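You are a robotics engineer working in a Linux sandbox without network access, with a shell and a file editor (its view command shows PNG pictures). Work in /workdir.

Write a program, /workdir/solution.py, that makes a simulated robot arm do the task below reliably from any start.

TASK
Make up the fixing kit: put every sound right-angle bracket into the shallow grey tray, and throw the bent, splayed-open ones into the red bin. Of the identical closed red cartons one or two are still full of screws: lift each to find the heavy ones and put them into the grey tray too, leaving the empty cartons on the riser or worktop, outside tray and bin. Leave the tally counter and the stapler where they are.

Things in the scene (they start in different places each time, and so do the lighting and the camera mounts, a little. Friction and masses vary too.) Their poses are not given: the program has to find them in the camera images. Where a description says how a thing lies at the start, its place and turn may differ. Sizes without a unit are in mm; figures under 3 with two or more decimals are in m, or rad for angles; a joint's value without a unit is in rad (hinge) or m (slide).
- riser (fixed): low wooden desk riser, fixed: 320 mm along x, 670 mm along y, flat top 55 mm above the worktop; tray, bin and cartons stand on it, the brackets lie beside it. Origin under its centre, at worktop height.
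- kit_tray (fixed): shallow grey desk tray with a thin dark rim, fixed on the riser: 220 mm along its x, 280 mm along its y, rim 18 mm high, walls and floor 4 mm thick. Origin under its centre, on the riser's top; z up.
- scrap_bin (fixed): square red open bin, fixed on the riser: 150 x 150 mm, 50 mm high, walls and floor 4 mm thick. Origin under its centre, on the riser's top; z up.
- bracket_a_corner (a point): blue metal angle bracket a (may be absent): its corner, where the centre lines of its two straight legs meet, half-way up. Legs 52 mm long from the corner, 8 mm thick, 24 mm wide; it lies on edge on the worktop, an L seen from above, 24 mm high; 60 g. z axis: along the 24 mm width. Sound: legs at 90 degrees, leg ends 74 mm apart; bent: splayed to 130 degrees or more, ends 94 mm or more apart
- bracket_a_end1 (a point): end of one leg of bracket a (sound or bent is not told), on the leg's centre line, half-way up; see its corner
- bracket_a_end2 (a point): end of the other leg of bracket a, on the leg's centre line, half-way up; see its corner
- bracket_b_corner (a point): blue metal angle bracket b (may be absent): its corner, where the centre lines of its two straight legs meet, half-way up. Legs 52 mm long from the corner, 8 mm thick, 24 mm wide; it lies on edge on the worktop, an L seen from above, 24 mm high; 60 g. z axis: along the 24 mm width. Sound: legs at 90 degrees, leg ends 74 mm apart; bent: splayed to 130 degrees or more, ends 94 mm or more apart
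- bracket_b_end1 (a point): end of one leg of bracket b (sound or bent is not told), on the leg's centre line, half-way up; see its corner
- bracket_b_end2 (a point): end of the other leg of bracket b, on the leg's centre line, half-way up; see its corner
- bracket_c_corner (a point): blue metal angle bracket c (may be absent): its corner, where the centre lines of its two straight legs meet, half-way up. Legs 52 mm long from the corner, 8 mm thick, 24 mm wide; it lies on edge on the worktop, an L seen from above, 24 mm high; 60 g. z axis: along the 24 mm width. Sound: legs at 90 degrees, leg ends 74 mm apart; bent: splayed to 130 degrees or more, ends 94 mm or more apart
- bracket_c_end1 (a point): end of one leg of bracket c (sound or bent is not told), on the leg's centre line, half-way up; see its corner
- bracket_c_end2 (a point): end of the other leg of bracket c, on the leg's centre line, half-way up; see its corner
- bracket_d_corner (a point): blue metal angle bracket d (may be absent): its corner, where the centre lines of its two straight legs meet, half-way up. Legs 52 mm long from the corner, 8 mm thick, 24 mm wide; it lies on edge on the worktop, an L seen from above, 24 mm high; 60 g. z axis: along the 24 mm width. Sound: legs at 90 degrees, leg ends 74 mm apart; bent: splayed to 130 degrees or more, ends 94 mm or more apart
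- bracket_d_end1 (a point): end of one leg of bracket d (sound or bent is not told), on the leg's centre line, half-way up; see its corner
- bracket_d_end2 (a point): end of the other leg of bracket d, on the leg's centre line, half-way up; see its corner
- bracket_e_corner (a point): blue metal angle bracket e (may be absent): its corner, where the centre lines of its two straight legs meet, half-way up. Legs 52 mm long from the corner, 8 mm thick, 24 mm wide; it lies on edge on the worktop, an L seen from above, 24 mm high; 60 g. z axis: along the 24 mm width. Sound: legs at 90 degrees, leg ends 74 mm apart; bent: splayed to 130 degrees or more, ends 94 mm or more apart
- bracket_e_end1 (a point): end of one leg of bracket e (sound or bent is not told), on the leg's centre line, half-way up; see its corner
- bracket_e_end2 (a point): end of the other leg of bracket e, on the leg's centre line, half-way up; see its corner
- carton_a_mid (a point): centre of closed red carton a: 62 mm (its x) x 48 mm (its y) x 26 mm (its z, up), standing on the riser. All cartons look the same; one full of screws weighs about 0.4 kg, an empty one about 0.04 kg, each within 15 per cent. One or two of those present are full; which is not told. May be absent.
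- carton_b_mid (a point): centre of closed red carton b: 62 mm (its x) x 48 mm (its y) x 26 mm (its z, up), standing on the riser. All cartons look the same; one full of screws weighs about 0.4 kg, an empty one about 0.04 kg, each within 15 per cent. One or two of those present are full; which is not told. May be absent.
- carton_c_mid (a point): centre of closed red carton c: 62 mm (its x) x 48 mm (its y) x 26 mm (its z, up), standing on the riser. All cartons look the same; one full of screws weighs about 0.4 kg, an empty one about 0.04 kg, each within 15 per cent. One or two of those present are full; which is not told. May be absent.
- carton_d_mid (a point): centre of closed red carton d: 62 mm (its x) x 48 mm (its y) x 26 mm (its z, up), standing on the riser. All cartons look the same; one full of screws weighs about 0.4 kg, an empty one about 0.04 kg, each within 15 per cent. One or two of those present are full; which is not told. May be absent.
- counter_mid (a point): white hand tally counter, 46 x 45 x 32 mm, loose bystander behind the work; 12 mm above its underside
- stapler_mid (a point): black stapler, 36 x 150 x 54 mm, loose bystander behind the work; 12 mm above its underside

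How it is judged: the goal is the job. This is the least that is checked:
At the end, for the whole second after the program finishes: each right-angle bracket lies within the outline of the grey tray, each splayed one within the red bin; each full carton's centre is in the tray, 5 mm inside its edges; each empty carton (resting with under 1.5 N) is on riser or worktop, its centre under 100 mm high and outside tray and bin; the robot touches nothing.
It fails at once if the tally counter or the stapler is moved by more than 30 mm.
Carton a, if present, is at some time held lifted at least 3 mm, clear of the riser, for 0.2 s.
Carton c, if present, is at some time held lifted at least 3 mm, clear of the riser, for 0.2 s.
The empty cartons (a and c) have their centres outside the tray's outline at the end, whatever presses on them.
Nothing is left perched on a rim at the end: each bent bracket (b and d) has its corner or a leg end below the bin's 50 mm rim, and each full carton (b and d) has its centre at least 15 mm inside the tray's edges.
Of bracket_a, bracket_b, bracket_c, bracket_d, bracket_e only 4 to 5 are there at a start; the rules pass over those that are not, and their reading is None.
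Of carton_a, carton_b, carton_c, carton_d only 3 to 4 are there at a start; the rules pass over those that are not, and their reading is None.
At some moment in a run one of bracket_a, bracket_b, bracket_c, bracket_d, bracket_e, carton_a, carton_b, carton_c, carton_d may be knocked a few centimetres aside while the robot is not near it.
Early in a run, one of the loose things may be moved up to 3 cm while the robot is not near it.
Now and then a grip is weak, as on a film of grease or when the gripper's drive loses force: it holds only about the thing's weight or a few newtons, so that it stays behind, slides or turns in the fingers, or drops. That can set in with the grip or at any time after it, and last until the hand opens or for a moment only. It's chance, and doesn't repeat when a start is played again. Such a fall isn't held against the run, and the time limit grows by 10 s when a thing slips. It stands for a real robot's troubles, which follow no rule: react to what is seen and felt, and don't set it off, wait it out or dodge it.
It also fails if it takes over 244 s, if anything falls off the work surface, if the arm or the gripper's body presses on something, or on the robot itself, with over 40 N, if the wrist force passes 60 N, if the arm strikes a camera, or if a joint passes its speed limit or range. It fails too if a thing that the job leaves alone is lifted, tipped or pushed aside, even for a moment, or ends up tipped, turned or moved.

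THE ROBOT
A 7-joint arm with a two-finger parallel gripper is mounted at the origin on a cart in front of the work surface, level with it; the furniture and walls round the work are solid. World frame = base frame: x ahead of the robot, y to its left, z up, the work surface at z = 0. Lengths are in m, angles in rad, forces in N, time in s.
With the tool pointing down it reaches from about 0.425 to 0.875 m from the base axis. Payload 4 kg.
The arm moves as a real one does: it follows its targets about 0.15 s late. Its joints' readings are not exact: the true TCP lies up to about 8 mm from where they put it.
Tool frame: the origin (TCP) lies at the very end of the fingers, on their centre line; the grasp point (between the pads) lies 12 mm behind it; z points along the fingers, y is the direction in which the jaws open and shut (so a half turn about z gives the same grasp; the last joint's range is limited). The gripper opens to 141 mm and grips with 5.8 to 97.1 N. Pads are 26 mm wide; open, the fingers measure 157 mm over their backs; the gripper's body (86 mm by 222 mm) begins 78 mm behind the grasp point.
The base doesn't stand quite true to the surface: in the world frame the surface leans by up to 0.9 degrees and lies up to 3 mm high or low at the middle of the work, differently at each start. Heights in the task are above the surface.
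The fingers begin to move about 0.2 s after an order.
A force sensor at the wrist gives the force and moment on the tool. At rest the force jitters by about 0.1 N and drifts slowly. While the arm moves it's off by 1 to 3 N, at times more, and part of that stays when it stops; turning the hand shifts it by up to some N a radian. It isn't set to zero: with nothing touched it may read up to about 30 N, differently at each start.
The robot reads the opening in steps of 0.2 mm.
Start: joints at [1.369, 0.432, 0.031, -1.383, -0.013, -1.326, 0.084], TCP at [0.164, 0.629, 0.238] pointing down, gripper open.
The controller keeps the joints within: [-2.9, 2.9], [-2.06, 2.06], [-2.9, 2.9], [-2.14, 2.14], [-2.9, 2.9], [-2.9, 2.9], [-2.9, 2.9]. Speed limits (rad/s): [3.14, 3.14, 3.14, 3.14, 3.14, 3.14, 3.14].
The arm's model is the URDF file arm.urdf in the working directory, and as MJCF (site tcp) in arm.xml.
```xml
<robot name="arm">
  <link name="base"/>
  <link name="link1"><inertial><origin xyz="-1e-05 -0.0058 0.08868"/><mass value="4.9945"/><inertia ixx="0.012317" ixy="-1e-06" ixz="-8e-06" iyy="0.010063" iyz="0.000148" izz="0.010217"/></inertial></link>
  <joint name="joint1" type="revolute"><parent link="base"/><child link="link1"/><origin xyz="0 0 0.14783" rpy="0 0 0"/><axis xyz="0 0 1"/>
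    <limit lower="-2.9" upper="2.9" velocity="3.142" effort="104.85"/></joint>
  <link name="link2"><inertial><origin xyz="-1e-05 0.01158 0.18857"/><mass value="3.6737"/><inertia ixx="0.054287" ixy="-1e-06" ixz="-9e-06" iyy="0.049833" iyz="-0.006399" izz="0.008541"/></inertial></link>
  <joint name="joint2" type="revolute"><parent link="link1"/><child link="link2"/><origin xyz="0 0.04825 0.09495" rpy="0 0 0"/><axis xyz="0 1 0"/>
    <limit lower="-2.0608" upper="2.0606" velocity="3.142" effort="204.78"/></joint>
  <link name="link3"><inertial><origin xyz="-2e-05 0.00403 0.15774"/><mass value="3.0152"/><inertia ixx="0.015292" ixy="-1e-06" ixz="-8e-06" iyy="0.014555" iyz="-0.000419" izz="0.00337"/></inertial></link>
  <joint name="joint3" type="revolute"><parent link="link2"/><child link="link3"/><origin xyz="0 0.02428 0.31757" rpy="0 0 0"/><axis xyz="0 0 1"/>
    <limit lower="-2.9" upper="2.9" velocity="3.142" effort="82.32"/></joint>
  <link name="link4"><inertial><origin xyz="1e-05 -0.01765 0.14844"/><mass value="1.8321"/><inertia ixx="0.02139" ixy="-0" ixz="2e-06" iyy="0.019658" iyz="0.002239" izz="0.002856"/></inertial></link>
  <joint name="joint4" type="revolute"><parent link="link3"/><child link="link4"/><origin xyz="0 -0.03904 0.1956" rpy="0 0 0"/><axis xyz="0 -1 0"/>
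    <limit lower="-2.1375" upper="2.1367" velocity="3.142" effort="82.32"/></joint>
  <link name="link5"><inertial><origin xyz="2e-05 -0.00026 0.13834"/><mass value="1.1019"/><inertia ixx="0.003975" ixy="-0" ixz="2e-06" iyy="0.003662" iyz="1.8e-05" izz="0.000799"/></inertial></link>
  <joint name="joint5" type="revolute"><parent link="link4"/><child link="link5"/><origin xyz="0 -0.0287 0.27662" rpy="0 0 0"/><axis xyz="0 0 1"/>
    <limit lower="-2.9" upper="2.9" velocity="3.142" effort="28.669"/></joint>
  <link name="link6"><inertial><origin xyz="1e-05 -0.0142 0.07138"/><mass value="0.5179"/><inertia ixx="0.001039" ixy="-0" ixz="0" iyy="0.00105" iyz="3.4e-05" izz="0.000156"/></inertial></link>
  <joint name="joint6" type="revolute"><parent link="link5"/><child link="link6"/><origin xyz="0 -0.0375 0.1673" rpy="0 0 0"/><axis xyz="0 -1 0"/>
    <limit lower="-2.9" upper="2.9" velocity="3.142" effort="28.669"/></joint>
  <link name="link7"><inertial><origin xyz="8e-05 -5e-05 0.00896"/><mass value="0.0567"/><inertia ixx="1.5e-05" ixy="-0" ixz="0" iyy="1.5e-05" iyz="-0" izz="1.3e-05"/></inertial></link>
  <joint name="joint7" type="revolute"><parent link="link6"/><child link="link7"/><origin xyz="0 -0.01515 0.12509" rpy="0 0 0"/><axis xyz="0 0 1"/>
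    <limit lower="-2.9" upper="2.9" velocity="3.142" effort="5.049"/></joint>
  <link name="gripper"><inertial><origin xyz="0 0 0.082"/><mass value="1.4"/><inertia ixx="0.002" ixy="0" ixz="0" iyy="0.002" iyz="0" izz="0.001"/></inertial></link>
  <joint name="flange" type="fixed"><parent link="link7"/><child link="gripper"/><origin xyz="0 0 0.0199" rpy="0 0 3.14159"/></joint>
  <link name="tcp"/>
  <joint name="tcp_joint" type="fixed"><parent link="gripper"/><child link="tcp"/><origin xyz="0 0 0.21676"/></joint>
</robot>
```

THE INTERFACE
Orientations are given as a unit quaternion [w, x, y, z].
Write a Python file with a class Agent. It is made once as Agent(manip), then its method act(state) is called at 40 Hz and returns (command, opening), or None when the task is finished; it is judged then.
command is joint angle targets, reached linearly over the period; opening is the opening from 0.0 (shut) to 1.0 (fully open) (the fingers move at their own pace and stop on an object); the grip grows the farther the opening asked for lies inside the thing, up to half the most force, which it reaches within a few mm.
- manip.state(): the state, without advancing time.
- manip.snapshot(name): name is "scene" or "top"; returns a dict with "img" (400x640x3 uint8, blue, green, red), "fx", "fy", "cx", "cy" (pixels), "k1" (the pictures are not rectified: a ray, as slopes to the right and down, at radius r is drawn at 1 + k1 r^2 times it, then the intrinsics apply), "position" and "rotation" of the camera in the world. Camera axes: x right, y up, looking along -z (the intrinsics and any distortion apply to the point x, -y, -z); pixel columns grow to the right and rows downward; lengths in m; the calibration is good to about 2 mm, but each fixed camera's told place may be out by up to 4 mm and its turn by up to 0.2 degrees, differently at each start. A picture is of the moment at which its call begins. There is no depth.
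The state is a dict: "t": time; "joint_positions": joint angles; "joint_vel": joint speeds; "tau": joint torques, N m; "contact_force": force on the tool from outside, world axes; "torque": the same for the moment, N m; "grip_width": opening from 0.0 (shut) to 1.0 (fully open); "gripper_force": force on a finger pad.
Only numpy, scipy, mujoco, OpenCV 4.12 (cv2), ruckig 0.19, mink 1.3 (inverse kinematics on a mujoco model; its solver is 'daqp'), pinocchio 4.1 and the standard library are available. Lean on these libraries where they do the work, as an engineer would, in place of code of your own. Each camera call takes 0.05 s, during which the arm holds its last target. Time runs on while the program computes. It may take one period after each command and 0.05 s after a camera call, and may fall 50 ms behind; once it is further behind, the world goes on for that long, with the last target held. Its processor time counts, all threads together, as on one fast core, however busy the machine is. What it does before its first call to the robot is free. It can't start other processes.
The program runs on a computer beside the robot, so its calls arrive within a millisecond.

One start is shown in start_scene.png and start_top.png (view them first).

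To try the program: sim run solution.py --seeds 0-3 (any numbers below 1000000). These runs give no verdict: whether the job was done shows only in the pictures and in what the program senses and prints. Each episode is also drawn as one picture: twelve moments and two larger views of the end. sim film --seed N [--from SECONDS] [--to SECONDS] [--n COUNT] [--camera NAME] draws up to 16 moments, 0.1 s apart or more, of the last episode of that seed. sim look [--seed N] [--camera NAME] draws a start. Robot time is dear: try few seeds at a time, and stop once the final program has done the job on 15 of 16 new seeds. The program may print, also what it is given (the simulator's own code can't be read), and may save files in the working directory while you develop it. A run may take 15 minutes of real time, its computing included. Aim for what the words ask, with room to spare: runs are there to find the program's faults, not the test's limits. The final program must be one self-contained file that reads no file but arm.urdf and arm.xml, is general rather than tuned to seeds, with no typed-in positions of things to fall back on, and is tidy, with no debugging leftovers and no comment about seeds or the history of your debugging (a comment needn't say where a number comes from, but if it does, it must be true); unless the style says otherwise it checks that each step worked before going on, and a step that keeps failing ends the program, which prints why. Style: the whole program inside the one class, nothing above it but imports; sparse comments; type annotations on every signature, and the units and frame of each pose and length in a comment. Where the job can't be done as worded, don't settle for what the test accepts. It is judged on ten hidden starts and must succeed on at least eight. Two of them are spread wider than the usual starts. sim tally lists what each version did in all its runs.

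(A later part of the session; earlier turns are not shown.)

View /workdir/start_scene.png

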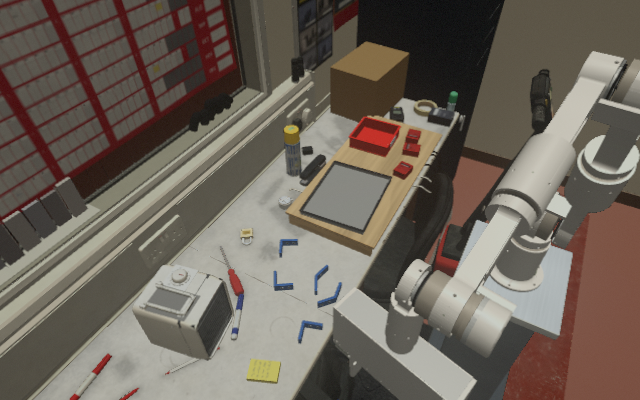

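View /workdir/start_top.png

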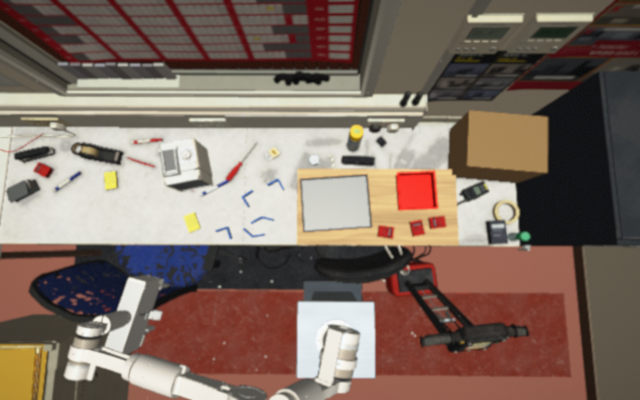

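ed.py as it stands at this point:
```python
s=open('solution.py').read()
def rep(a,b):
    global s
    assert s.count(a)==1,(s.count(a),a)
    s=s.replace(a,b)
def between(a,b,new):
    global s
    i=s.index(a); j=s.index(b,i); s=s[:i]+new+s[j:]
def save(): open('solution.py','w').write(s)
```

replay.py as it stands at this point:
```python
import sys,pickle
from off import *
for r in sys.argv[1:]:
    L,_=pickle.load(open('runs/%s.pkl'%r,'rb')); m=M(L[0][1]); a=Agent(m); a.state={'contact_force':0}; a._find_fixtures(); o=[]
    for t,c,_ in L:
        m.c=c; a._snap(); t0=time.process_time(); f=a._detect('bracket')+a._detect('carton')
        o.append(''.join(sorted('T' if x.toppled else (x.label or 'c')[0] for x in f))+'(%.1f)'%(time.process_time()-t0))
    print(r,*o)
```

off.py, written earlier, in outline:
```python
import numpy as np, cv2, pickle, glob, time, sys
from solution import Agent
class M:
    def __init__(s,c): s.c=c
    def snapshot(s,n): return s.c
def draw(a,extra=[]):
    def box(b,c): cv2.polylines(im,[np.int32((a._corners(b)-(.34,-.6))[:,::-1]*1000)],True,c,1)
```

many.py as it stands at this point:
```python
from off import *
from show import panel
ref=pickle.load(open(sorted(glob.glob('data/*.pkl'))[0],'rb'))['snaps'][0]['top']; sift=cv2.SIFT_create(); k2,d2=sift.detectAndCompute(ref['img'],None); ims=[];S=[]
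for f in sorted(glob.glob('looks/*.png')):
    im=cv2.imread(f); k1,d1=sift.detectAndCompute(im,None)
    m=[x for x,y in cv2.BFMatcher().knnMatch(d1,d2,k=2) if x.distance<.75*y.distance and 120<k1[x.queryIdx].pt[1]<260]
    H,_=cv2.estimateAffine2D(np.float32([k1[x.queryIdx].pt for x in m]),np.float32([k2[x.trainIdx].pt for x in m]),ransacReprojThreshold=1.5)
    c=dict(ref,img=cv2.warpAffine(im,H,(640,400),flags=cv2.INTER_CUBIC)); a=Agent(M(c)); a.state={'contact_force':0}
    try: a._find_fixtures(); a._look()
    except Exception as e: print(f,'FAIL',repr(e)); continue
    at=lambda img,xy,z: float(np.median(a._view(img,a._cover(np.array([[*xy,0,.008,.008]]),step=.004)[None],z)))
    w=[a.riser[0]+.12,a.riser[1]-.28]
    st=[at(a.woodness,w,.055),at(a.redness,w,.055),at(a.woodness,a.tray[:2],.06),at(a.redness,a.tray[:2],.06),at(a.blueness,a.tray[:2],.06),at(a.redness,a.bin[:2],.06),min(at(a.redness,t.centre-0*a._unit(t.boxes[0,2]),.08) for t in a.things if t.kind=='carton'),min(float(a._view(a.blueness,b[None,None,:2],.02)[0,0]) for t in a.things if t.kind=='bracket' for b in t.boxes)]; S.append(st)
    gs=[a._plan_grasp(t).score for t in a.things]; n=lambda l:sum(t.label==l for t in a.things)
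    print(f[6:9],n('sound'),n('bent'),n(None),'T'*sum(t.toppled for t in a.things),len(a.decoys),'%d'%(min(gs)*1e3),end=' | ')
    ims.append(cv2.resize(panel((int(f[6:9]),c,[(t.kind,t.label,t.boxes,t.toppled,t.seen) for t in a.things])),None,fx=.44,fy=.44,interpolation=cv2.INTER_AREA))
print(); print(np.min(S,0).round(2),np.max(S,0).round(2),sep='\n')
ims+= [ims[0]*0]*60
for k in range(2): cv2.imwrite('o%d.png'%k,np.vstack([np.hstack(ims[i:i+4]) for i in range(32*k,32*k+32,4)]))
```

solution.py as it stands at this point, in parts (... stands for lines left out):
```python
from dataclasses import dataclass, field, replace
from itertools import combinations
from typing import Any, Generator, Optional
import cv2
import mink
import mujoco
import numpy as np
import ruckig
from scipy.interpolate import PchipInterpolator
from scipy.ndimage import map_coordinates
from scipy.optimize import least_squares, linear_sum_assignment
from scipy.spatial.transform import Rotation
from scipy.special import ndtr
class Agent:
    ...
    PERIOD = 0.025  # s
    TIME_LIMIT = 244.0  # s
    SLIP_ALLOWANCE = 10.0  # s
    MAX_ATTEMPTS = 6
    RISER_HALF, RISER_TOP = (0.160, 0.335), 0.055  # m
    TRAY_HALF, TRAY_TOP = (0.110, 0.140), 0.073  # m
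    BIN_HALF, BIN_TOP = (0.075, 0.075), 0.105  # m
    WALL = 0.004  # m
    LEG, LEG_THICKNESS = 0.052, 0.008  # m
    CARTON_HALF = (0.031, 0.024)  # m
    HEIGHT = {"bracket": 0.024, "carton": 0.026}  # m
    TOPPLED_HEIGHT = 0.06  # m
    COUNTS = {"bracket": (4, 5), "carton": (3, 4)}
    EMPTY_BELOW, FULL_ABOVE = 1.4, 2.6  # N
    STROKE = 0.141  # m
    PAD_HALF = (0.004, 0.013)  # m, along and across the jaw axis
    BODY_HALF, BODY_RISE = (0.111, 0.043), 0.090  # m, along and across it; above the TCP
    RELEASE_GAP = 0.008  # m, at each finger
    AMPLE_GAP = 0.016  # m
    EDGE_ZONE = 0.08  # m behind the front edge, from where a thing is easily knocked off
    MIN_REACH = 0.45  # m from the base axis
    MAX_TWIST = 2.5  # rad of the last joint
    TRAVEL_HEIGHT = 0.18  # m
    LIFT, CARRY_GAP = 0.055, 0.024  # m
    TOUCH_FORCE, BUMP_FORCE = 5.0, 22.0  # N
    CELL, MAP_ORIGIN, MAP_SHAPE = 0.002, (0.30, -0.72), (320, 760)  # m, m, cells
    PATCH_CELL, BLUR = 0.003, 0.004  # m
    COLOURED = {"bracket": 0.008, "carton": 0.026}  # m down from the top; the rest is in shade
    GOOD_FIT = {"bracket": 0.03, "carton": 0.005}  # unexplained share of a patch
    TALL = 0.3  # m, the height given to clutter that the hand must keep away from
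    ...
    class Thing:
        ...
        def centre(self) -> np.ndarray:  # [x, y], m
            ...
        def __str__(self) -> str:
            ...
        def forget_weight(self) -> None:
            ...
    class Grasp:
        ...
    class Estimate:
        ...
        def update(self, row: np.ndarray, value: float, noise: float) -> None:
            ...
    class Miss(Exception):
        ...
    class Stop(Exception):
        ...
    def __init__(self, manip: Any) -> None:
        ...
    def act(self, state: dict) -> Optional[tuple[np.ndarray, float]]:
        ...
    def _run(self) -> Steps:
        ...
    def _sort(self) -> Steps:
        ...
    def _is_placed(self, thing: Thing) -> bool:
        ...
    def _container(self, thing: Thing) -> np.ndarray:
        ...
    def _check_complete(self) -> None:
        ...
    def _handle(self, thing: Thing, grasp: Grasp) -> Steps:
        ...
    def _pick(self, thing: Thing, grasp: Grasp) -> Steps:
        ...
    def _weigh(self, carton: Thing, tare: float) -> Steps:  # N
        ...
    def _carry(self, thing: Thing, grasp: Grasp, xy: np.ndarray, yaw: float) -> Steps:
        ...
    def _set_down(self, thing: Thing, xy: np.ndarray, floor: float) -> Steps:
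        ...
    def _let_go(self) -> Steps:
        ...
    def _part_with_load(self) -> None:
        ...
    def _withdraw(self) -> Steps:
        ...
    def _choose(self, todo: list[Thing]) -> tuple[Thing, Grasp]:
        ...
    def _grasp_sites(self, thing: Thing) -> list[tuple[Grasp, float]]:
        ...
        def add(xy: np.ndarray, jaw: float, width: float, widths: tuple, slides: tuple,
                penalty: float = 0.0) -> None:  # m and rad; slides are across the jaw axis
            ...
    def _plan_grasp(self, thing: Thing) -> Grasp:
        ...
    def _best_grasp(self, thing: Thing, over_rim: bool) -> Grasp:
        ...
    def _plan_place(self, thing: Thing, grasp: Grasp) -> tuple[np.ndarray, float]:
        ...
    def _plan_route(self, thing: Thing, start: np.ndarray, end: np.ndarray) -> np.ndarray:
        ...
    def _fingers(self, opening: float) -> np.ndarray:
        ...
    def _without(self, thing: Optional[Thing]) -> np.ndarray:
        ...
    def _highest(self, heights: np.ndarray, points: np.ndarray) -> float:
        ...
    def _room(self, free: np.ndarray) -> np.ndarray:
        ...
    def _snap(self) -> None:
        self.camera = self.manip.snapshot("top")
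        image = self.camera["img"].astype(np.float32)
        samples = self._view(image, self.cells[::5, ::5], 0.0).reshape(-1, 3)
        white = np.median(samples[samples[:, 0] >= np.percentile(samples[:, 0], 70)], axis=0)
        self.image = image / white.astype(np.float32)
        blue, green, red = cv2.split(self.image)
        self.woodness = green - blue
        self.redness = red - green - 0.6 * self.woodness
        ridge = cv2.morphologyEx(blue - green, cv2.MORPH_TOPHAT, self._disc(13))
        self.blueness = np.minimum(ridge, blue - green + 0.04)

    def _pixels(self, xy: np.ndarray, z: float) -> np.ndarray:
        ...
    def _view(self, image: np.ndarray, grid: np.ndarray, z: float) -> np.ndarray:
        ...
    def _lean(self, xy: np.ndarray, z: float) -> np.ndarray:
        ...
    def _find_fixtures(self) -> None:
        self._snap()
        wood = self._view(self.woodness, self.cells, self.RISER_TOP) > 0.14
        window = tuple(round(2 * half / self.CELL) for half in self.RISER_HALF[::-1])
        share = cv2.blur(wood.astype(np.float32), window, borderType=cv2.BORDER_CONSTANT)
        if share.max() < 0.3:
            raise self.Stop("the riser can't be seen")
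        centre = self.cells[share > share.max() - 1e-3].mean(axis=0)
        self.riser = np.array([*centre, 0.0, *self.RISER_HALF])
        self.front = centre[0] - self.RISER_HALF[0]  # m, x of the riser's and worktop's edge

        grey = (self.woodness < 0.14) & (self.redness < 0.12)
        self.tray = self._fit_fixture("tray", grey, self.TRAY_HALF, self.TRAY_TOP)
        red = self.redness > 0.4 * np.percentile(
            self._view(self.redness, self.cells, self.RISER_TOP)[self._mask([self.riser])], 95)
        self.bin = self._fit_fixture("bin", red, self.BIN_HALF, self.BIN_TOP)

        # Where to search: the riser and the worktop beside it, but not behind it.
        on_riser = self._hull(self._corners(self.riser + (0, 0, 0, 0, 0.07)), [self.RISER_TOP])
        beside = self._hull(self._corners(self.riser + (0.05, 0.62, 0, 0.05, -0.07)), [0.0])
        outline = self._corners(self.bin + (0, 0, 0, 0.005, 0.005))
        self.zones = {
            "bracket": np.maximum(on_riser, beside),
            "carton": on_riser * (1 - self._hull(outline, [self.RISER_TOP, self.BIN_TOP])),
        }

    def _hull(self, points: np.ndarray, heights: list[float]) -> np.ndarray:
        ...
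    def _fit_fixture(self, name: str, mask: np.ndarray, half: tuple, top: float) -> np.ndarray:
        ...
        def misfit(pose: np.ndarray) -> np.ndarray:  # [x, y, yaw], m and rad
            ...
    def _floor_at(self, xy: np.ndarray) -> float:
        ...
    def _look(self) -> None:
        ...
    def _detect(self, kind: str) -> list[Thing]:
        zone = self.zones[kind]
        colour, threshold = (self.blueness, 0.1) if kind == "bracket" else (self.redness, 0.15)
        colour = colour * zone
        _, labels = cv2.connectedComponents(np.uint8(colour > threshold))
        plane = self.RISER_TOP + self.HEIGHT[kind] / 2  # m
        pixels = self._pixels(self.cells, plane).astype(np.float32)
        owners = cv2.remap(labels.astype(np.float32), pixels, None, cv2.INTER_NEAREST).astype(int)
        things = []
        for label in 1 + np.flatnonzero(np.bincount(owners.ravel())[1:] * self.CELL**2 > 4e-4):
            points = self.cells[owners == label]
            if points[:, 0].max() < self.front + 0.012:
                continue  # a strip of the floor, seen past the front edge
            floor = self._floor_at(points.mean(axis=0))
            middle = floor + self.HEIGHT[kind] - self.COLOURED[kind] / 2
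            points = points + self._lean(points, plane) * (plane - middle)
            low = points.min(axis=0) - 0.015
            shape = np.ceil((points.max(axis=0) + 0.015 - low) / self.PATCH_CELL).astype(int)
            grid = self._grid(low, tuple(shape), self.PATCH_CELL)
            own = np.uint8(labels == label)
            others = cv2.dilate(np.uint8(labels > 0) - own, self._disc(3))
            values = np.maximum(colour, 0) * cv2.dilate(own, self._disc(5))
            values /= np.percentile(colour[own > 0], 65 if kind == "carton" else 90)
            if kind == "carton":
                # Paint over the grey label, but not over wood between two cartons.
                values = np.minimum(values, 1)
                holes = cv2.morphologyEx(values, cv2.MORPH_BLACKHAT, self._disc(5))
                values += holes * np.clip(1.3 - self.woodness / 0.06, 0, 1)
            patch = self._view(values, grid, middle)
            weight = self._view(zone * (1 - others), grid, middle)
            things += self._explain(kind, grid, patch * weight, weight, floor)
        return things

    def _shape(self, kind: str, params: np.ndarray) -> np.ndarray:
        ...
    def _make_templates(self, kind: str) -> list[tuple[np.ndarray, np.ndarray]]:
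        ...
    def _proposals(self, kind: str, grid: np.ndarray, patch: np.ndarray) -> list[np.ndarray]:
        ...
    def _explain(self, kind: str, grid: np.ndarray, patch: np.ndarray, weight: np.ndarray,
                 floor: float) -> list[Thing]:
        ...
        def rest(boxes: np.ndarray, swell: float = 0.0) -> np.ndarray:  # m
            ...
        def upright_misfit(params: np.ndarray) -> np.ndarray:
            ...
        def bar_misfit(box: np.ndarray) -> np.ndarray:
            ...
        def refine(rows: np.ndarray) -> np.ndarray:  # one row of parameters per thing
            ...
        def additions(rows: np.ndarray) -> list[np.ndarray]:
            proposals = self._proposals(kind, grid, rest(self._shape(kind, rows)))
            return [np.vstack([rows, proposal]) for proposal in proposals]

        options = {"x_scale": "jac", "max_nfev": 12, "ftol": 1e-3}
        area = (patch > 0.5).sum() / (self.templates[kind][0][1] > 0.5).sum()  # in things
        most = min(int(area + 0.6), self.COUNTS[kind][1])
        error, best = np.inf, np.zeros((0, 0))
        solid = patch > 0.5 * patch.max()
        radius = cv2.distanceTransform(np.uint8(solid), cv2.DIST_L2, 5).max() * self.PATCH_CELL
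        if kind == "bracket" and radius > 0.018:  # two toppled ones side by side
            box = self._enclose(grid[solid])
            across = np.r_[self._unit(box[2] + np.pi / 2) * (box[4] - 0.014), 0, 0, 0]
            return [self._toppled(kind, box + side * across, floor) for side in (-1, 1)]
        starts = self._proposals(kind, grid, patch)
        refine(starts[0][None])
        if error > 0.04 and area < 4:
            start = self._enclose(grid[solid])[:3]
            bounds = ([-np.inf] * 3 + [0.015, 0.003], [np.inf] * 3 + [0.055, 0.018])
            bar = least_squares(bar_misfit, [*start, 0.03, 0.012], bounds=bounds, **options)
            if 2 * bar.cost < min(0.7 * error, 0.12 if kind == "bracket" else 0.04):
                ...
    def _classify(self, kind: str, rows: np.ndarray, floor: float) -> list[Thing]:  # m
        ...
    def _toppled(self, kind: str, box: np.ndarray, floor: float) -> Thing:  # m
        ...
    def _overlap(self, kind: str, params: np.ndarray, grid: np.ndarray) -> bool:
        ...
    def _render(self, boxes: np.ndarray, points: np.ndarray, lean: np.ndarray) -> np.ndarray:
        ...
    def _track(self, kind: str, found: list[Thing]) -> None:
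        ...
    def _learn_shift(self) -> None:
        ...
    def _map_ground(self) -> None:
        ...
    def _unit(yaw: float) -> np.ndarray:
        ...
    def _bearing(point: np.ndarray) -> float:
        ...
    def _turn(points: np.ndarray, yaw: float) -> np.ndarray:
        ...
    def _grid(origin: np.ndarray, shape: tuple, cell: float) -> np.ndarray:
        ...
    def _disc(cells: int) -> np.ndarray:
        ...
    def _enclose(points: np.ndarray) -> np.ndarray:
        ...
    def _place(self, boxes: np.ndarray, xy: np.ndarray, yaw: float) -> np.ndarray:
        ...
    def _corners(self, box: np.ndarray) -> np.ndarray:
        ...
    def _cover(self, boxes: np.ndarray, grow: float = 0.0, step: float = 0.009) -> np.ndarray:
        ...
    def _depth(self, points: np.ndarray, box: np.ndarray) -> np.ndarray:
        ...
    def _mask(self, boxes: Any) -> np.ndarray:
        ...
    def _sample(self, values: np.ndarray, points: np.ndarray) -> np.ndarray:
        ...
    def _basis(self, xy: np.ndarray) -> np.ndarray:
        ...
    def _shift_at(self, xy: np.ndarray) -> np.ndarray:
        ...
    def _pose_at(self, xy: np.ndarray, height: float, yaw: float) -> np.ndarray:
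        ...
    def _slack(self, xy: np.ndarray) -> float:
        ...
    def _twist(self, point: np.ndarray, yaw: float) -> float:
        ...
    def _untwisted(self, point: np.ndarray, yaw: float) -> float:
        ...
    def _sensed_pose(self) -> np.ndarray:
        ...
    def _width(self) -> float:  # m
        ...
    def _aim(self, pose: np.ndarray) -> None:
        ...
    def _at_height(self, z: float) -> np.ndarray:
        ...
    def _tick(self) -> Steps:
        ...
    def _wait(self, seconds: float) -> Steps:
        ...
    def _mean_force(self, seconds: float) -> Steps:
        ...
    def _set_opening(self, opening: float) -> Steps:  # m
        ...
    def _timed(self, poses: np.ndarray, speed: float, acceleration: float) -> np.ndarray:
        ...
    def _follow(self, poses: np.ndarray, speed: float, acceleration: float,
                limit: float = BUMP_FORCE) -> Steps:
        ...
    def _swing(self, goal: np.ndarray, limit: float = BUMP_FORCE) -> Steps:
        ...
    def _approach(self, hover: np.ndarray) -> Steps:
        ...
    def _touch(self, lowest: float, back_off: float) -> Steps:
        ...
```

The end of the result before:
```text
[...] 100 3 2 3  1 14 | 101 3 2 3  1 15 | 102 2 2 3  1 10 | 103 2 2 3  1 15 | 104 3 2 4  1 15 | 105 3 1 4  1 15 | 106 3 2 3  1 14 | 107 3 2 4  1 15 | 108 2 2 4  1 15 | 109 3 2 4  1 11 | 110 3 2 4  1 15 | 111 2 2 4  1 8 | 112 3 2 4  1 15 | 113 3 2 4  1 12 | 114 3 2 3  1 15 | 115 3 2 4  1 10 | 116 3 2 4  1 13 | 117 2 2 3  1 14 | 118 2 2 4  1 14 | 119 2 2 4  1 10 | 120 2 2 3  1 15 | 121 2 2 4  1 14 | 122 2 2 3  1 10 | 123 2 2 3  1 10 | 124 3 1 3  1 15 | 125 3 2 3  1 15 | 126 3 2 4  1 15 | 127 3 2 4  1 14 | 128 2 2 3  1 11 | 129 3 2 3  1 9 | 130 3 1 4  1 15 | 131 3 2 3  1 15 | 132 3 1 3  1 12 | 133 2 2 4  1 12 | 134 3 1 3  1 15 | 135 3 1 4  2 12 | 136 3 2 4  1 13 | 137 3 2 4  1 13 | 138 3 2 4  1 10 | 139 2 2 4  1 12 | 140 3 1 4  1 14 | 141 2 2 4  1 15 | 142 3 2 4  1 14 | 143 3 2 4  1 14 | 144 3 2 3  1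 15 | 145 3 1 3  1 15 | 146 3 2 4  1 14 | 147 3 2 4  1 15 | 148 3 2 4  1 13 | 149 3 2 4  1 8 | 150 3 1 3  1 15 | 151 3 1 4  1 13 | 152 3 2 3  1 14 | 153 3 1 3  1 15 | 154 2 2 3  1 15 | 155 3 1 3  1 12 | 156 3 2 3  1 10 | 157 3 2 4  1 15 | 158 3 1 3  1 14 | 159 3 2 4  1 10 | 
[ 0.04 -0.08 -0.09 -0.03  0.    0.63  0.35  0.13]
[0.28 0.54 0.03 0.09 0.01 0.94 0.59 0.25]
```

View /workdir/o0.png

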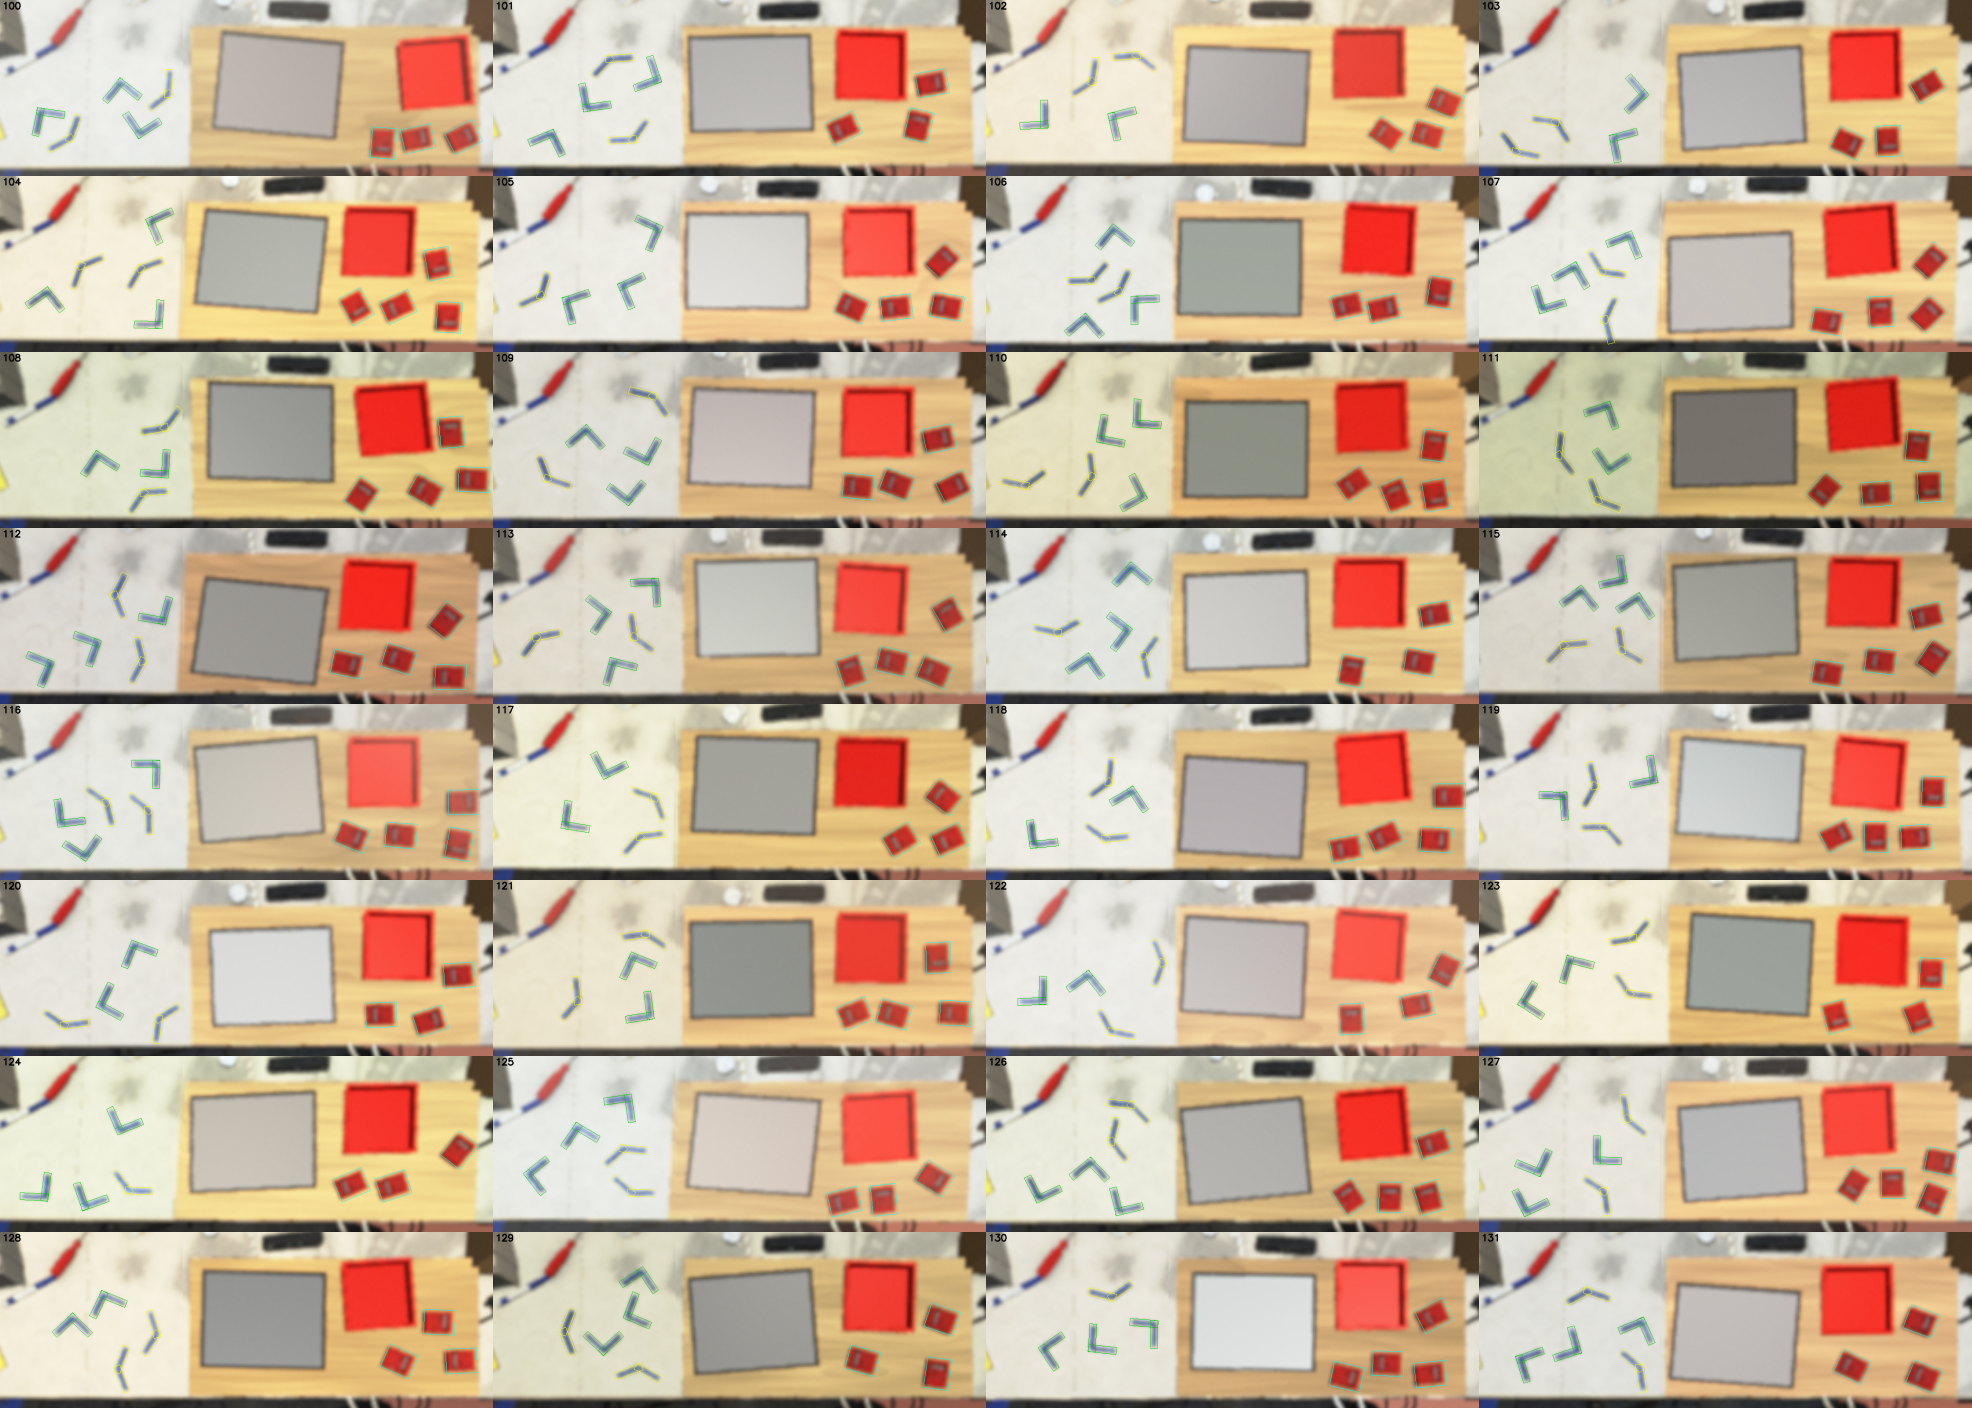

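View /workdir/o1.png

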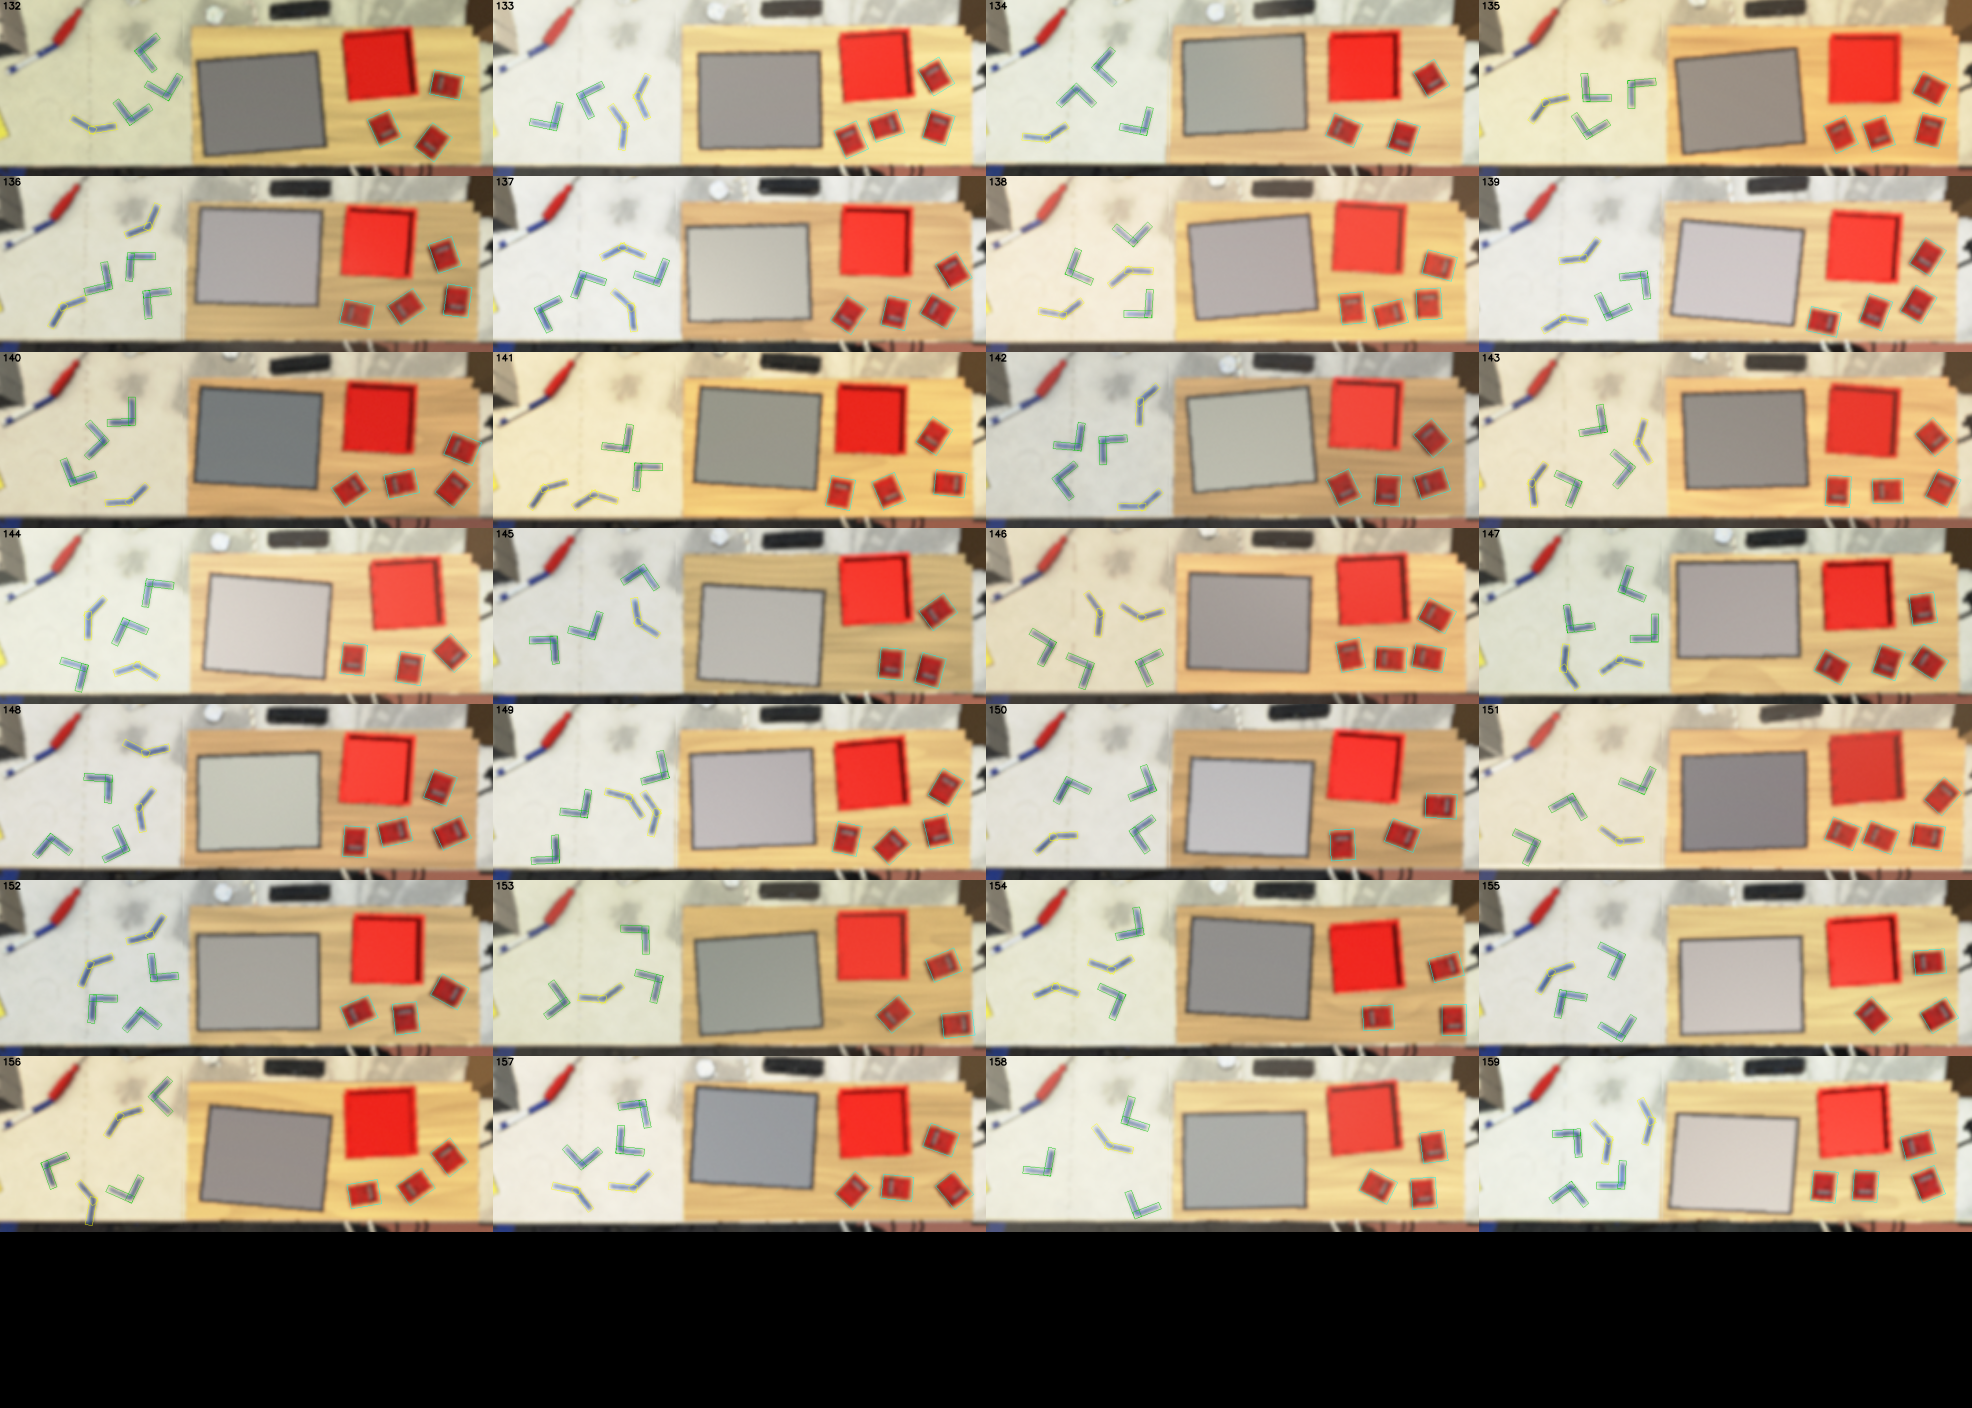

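```bash
cd /workdir; python3 - <<'E'
import ed
from ed import *
between("        radius = cv2.distanceTransform(np.uint8(solid)","        starts = self._proposals","")
rep("(self.blueness, 0.1)","(self.blueness, 0.075)")
rep('''        self.woodness = green - blue
        self.redness = red - green - 0.6 * self.woodness
''','''        # Woodness is 1 on wood and 0 on grey or red; redness is 0 on both wood and grey.
        samples = samples / white
        wood = np.median(samples[(samples[:, 1] - samples[:, 0] > 0.1) & (samples[:, 1] > 0.5)], 0)
        self.woodness = (green - blue) / float(wood[1] - wood[0])
        self.redness = red - green - float(wood[2] - wood[1]) * self.woodness
''')
rep("self.RISER_TOP) > 0.14","self.RISER_TOP) > 0.5")
rep("(self.woodness < 0.14) & (self.redness < 0.12)","(self.woodness < 0.5) & (self.redness < 0.15)")
rep("1.3 - self.woodness / 0.06","1.3 - 4 * self.woodness")
save()
E
export OMP_NUM_THREADS=1; sed -i 's/w=\[a.riser\[0\]+.12,a.riser\[1\]-.28\]/w=[a.front+.012,a.riser[1]-.03]/' many.py; python3 many.py;  python3 replay.py 709183 933115 933176 475427 297522 475488 475516| sed 's/([0-9.]*)//g'; python3 synth.py 0 2 2>&1| grep -i bad
python3 - <<'E'
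from off import *
L,_=pickle.load(open('runs/933322.pkl','rb')); m=M(L[0][1]); a=Agent(m); a.state={'contact_force':0}; a._find_fixtures()
for t,c,_ in L:
    m.c=c; a._look(); print(round(t),[(x.label,bool(a._is_placed(x))) for x in a.things if x.kind=='bracket'])
E
cat solution.py tail.py > dev.py; sim run dev.py --seeds 100,111,132 2>&1 | head -80
```

```text
100 3 2 3  1 14 | 101 3 2 3  1 15 | 102 2 2 3  1 10 | 103 2 2 3  1 15 | 104 3 2 4  1 15 | 105 3 1 4  1 15 | 106 3 2 3  1 14 | 107 3 2 4  1 15 | 108 2 2 4  2 15 | 109 3 2 4  1 12 | 110 3 2 4  1 15 | 111 2 2 4  1 8 | 112 3 2 4  1 15 | 113 3 2 4  2 12 | 114 3 2 3  1 15 | 115 3 2 4  1 10 | 116 3 2 4  1 13 | 117 2 2 3  2 14 | 118 2 2 4  1 14 | 119 2 2 4  1 10 | 120 2 2 3  1 15 | 121 2 2 4  1 14 | 122 2 2 3  1 10 | 123 2 2 3  1 10 | 124 4 1 3  1 10 | 125 3 2 3  1 15 | 126 3 2 4  1 15 | 127 3 2 4  1 14 | 128 2 2 3  1 11 | 129 3 2 3  1 9 | 130 3 1 4  1 15 | 131 3 2 3  1 15 | 132 3 1 3  1 12 | 133 2 2 4  1 12 | 134 3 1 3  1 15 | 135 4 1 4  2 11 | 136 3 2 4  1 13 | 137 3 2 4  1 13 | 138 3 2 4  1 10 | 139 2 2 4  1 12 | 140 3 1 4  1 14 | 141 4 2 4  2 15 | 142 3 2 4  1 14 | 143 3 2 4  1 14 | 144 3 2 3  1 15 | 145 3 1 3  1 15 | 146 3 2 4  1 14 | 147 3 2 4  1 15 | 148 3 2 4  1 13 | 149 3 2 4  1 8 | 150 3 1 3  1 15 | 151 3 1 4  2 13 | 152 3 2 3  1 14 | 153 3 1 3  1 15 | 154 2 2 3  1 15 | 155 3 1 3  1 12 | 156 3 2 3  2 11 | 157 3 2 4  1 14 | 158 3 1 3  1 14 | 159 3 2 4  1 10 | 
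[ 0.8  -0.05 -0.44 -0.04  0.    0.63  0.34  0.03]
[1.1  0.1  0.15 0.11 0.01 0.93 0.59 0.25]
709183 TTbcccsss TTbcccsss TTbcccsss TTbcccsss TTbcccsss TTbcccsss TTbcccsss TTbcccsss TTbcccsss TTbcccsss
933115 Tbbcccsss Tbbcccsss Tbbcccsss Tbbcccsss Tbbcccsss TTbcccsss TTbcccsss TTbcccsss TTbcccsss TTbcccsss TTbcccsss TTbcccsss TTbcccsss
933176 TTTbbcccsss TTTbbcccsss TTTbcccsss TTTbcccsss TTTbcccsss TTTbcccsss TTTTTbccsss TTTTbccsss TTTTbccsss TTTTbccsss TTTTbccsss TTTTbccsss TTTTbccsss
475427 TTTbbcccsss Tbbcccsss TTTbcccsss TTTTcccsss TTTcccsss TTTTcccsss TTTcccsss TTTTcccsss TTTTcccsss TTTTcccsss TTTcccsss TTTcccsss TTTTcccsss TTTcccsss
297522 Tbbccccsss Tbbccccsss Tbbccccsss Tbbccccsss Tbbccccsss Tbbccccsss Tbbccccsss Tbbccccsss Tbbccccsss Tbbccccsss Tbbccccsss Tbbccccsss
475488 Tbcccsss Tbcccsss TTcccsss TTcccsss TTcccsss TTcccsss TTcccsss TTTcccss TTTcccss TTTcccss TTTcccss TTTcccss TTTcccss TTTcccss TTTcccss TTTcccss
475516 Tbbcccsss Tbbcccsss TTbcccsss TTTcccsss TTTcccsss TTTcccsss TTTcccsss TTTcccsss TTTcccsss TTTcccsss TTTcccsss TTTcccsss TTTcccsss TTTcccsss TTTcccsss TTTcccsss TTTcccsss
16 BAD [1 1 2 2] 5 0.9s [1, 2, 5, 11, 14]
bad 1
0 [('bent', False), ('sound', False), ('sound', False), ('bent', False)]
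8 [('bent', False), ('sound', False), ('sound', False), ('bent', False)]
20 [('bent', False), ('sound', False), ('sound', False), ('bent', False)]
30 [('bent', False), ('sound', False), ('sound', False), ('bent', False)]
40 [('bent', False), ('sound', False), ('sound', False), ('bent', False)]
58 [('bent', False), ('sound', False), ('sound', False), ('bent', True)]
74 [('bent', False), ('sound', False), ('sound', False), ('bent', True)]
87 [('bent', True), ('sound', False), ('sound', False), ('bent', True), ('sound', False)]
104 [('bent', True), ('sound', False), ('sound', False), ('bent', True), ('sound', False)]
117 [('bent', True), ('sound', False), ('sound', True), ('bent', True), ('sound', False), ('sound', False)]
134 [('bent', True), ('sound', True), ('sound', True), ('bent', True), ('sound', False), ('sound', False)]
145 [('sound', True), ('sound', True), ('bent', False), ('sound', False)]
156 [('sound', True), ('sound', True), ('bent', False), ('sound', False)]
168 [('sound', True), ('sound', True), ('bent', False), ('sound', False)]
178 [('sound', True), ('sound', True), ('bent', True), ('sound', False)]
179 [('sound', True), ('sound', True), ('bent', True), ('sound', False)]
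190 [('sound', True), ('sound', True), ('bent', True), ('sound', False)]
199 [('sound', True), ('sound', True), ('bent', True), ('sound', False)]
218 [('sound', True), ('sound', True), ('bent', True), ('sound', False)]
230 [('sound', True), ('sound', True), ('bent', True), ('sound', False)]
243 [('sound', True), ('sound', True), ('bent', False), ('sound', False)]
seed 100: ran (147.81 s, 5.13 s of it while the program computed)
  peaks (forces smoothed over 0.04 s; joint_speed as a share of its limit): {'wrist_N': 13.12, 'joint_speed': 0.53}
  printed:
    run 689879
    0.4 things ['bent', 'sound', 'sound', 'bent', 'sound', 'carton', 'carton', 'carton']
    0 carton (0.436,-0.282) sc15 op100 dz-1.4 w61.8 gf48 W=0.60 dz2.0
    17.3   CHANGED ['carton:37']
    17 carton (0.446,-0.361) sc16 op86 dz1.2 w47.9 gf48 W=0.40 dz-1.6
    35 bent (0.435,0.456) sc16 op46 dz1.9 w7.8 gf49 dz-1.8
    55 bent (0.582,0.204) sc15 op42 dz-1.0 w7.8 gf49 dz-1.6
    76 carton (0.479,-0.454) sc14 op100 dz0.5 w61.8 gf48 W=4.13 dz-0.1
    95 sound (0.487,0.289) sc16 op46 dz0.0 w7.8 gf19 dz-2.5
    111 sound (0.547,0.337) sc15 op46 dz0.0 w7.8 gf49 dz-0.9
    128 sound (0.474,0.501) sc15 op46 dz-0.1 w7.8 gf49 dz-1.1
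    Done: bent bracket, sound bracket, sound bracket, bent bracket, sound bracket, full carton (4.1 N), empty carton (0.4 N), empty carton (0.6 N)
    innov [2.1, 0.5, -15.0, 1.1, -1.4, -1.0, 0.1, -0.5] shift [-2.3  0.1 -5.  11.9  1.5 -5.6] level [-1.8 -7.3 -0.8]
seed 111: ran (198.18 s, 55.83 s of it while the program computed)
  peaks (forces smoothed over 0.04 s; joint_speed as a share of its limit): {'wrist_N': 15.51, 'joint_speed': 0.51}
  printed:
    run 689756
    0.4 things ['sound', 'bent', 'sound', 'bent', 'carton', 'carton', 'carton', 'carton']
    0 bent (0.408,0.268) sc16 op46 dz-0.2 w7.8 gf49 dz10.6
    18.6   CHANGED ['sound:71']
    19 carton (0.436,-0.328) sc16 op86 dz-4.6 w47.9 gf49 W=0.53 dz-1.3
    35 carton (0.443,-0.212) sc16 op86 dz0.2 w47.9 gf48 W=3.83 dz-1.4
    51 carton (0.454,-0.446) sc16 op86 dz-0.1
    63 s, unsorted carton: it slipped from the fingers
    66 carton (0.442,-0.447) sc14 op86 dz0.1 w48.0 gf48 W=3.92 dz-2.1
    89 bent (0.497,0.371) sc16 op46 dz-0.9 w7.8 gf49 dz-1.6
    114 carton (0.546,-0.418) sc15 op100 dz-0.2 w61.8 gf49 W=0.47 dz-0.6
    136 sound (0.500,0.230) sc15 op46 dz-0.2 w7.8 gf49 dz-1.5
    160 sound (0.607,0.273) sc16 op46 dz-0.5 w7.8 gf49 dz-0.9
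    Done: sound bracket, bent bracket, sound bracket, bent bracket, empty carton (0.5 N), full carton (3.9 N), full carton (3.8 N), empty carton (0.5 N)
    innov [-12.0, -6.3, -0.5, -0.4, -0.5, -0.5, 1.4, 2.8] shift [-1.  -0.4 -6.1 10.6  3.3 -8.1] level [ 1.1 -0.5 -5.9]
seed 132: ran (121.32 s, 5.42 s of it while the program computed)
  peaks (forces smoothed over 0.04 s; joint_speed as a share of its limit): {'wrist_N': 13.45, 'joint_speed': 0.48}
  printed:
    run 689565
    0.4 things ['sound', 'sound', 'sound', 'bent', 'carton', 'carton', 'carton']
    0 carton (0.442,-0.389) sc16 op86 dz1.6 w47.9 gf49 W=4.01 dz-1.2
    19.1   CHANGED ['sound:25']
    19 bent (0.476,0.356) sc16 op46 dz-0.4 w7.8 gf49 dz0.1
    38 carton (0.473,-0.278) sc16 op86 dz0.2 w47.9 gf48 W=0.50 dz-0.4
    54 carton (0.573,-0.423) sc16 op86 dz0.6 w47.9 gf49 W=0.61 dz-0.7
    70 sound (0.671,0.256) sc16 op46 dz0.6 w7.8 gf48 dz-0.8
    88 sound (0.518,0.321) sc16 op46 dz0.1 w7.8 gf49 dz-0.5
    103 sound (0.541,0.252) sc15 op46 dz0.1 w7.8 gf48 dz-0.7
    Done: sound bracket, sound bracket, sound bracket, bent bracket, empty carton (0.6 N), empty carton (0.5 N), full carton (4.0 N)
    innov [5.3, -10.2, 0.2, -2.1, 0.5, 0.3, 1.2] shift [-5.7  1.4 -2.4  6.9  1.8 -6.9] level [ 0.5  3.1 -3.2]
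seed 100 drawn, picture: /workdir/pics/film_20_100.png
seed 111 drawn, picture: /workdir/pics/film_20_111.png
seed 132 drawn, picture: /workdir/pics/film_20_132.png
3 run
```

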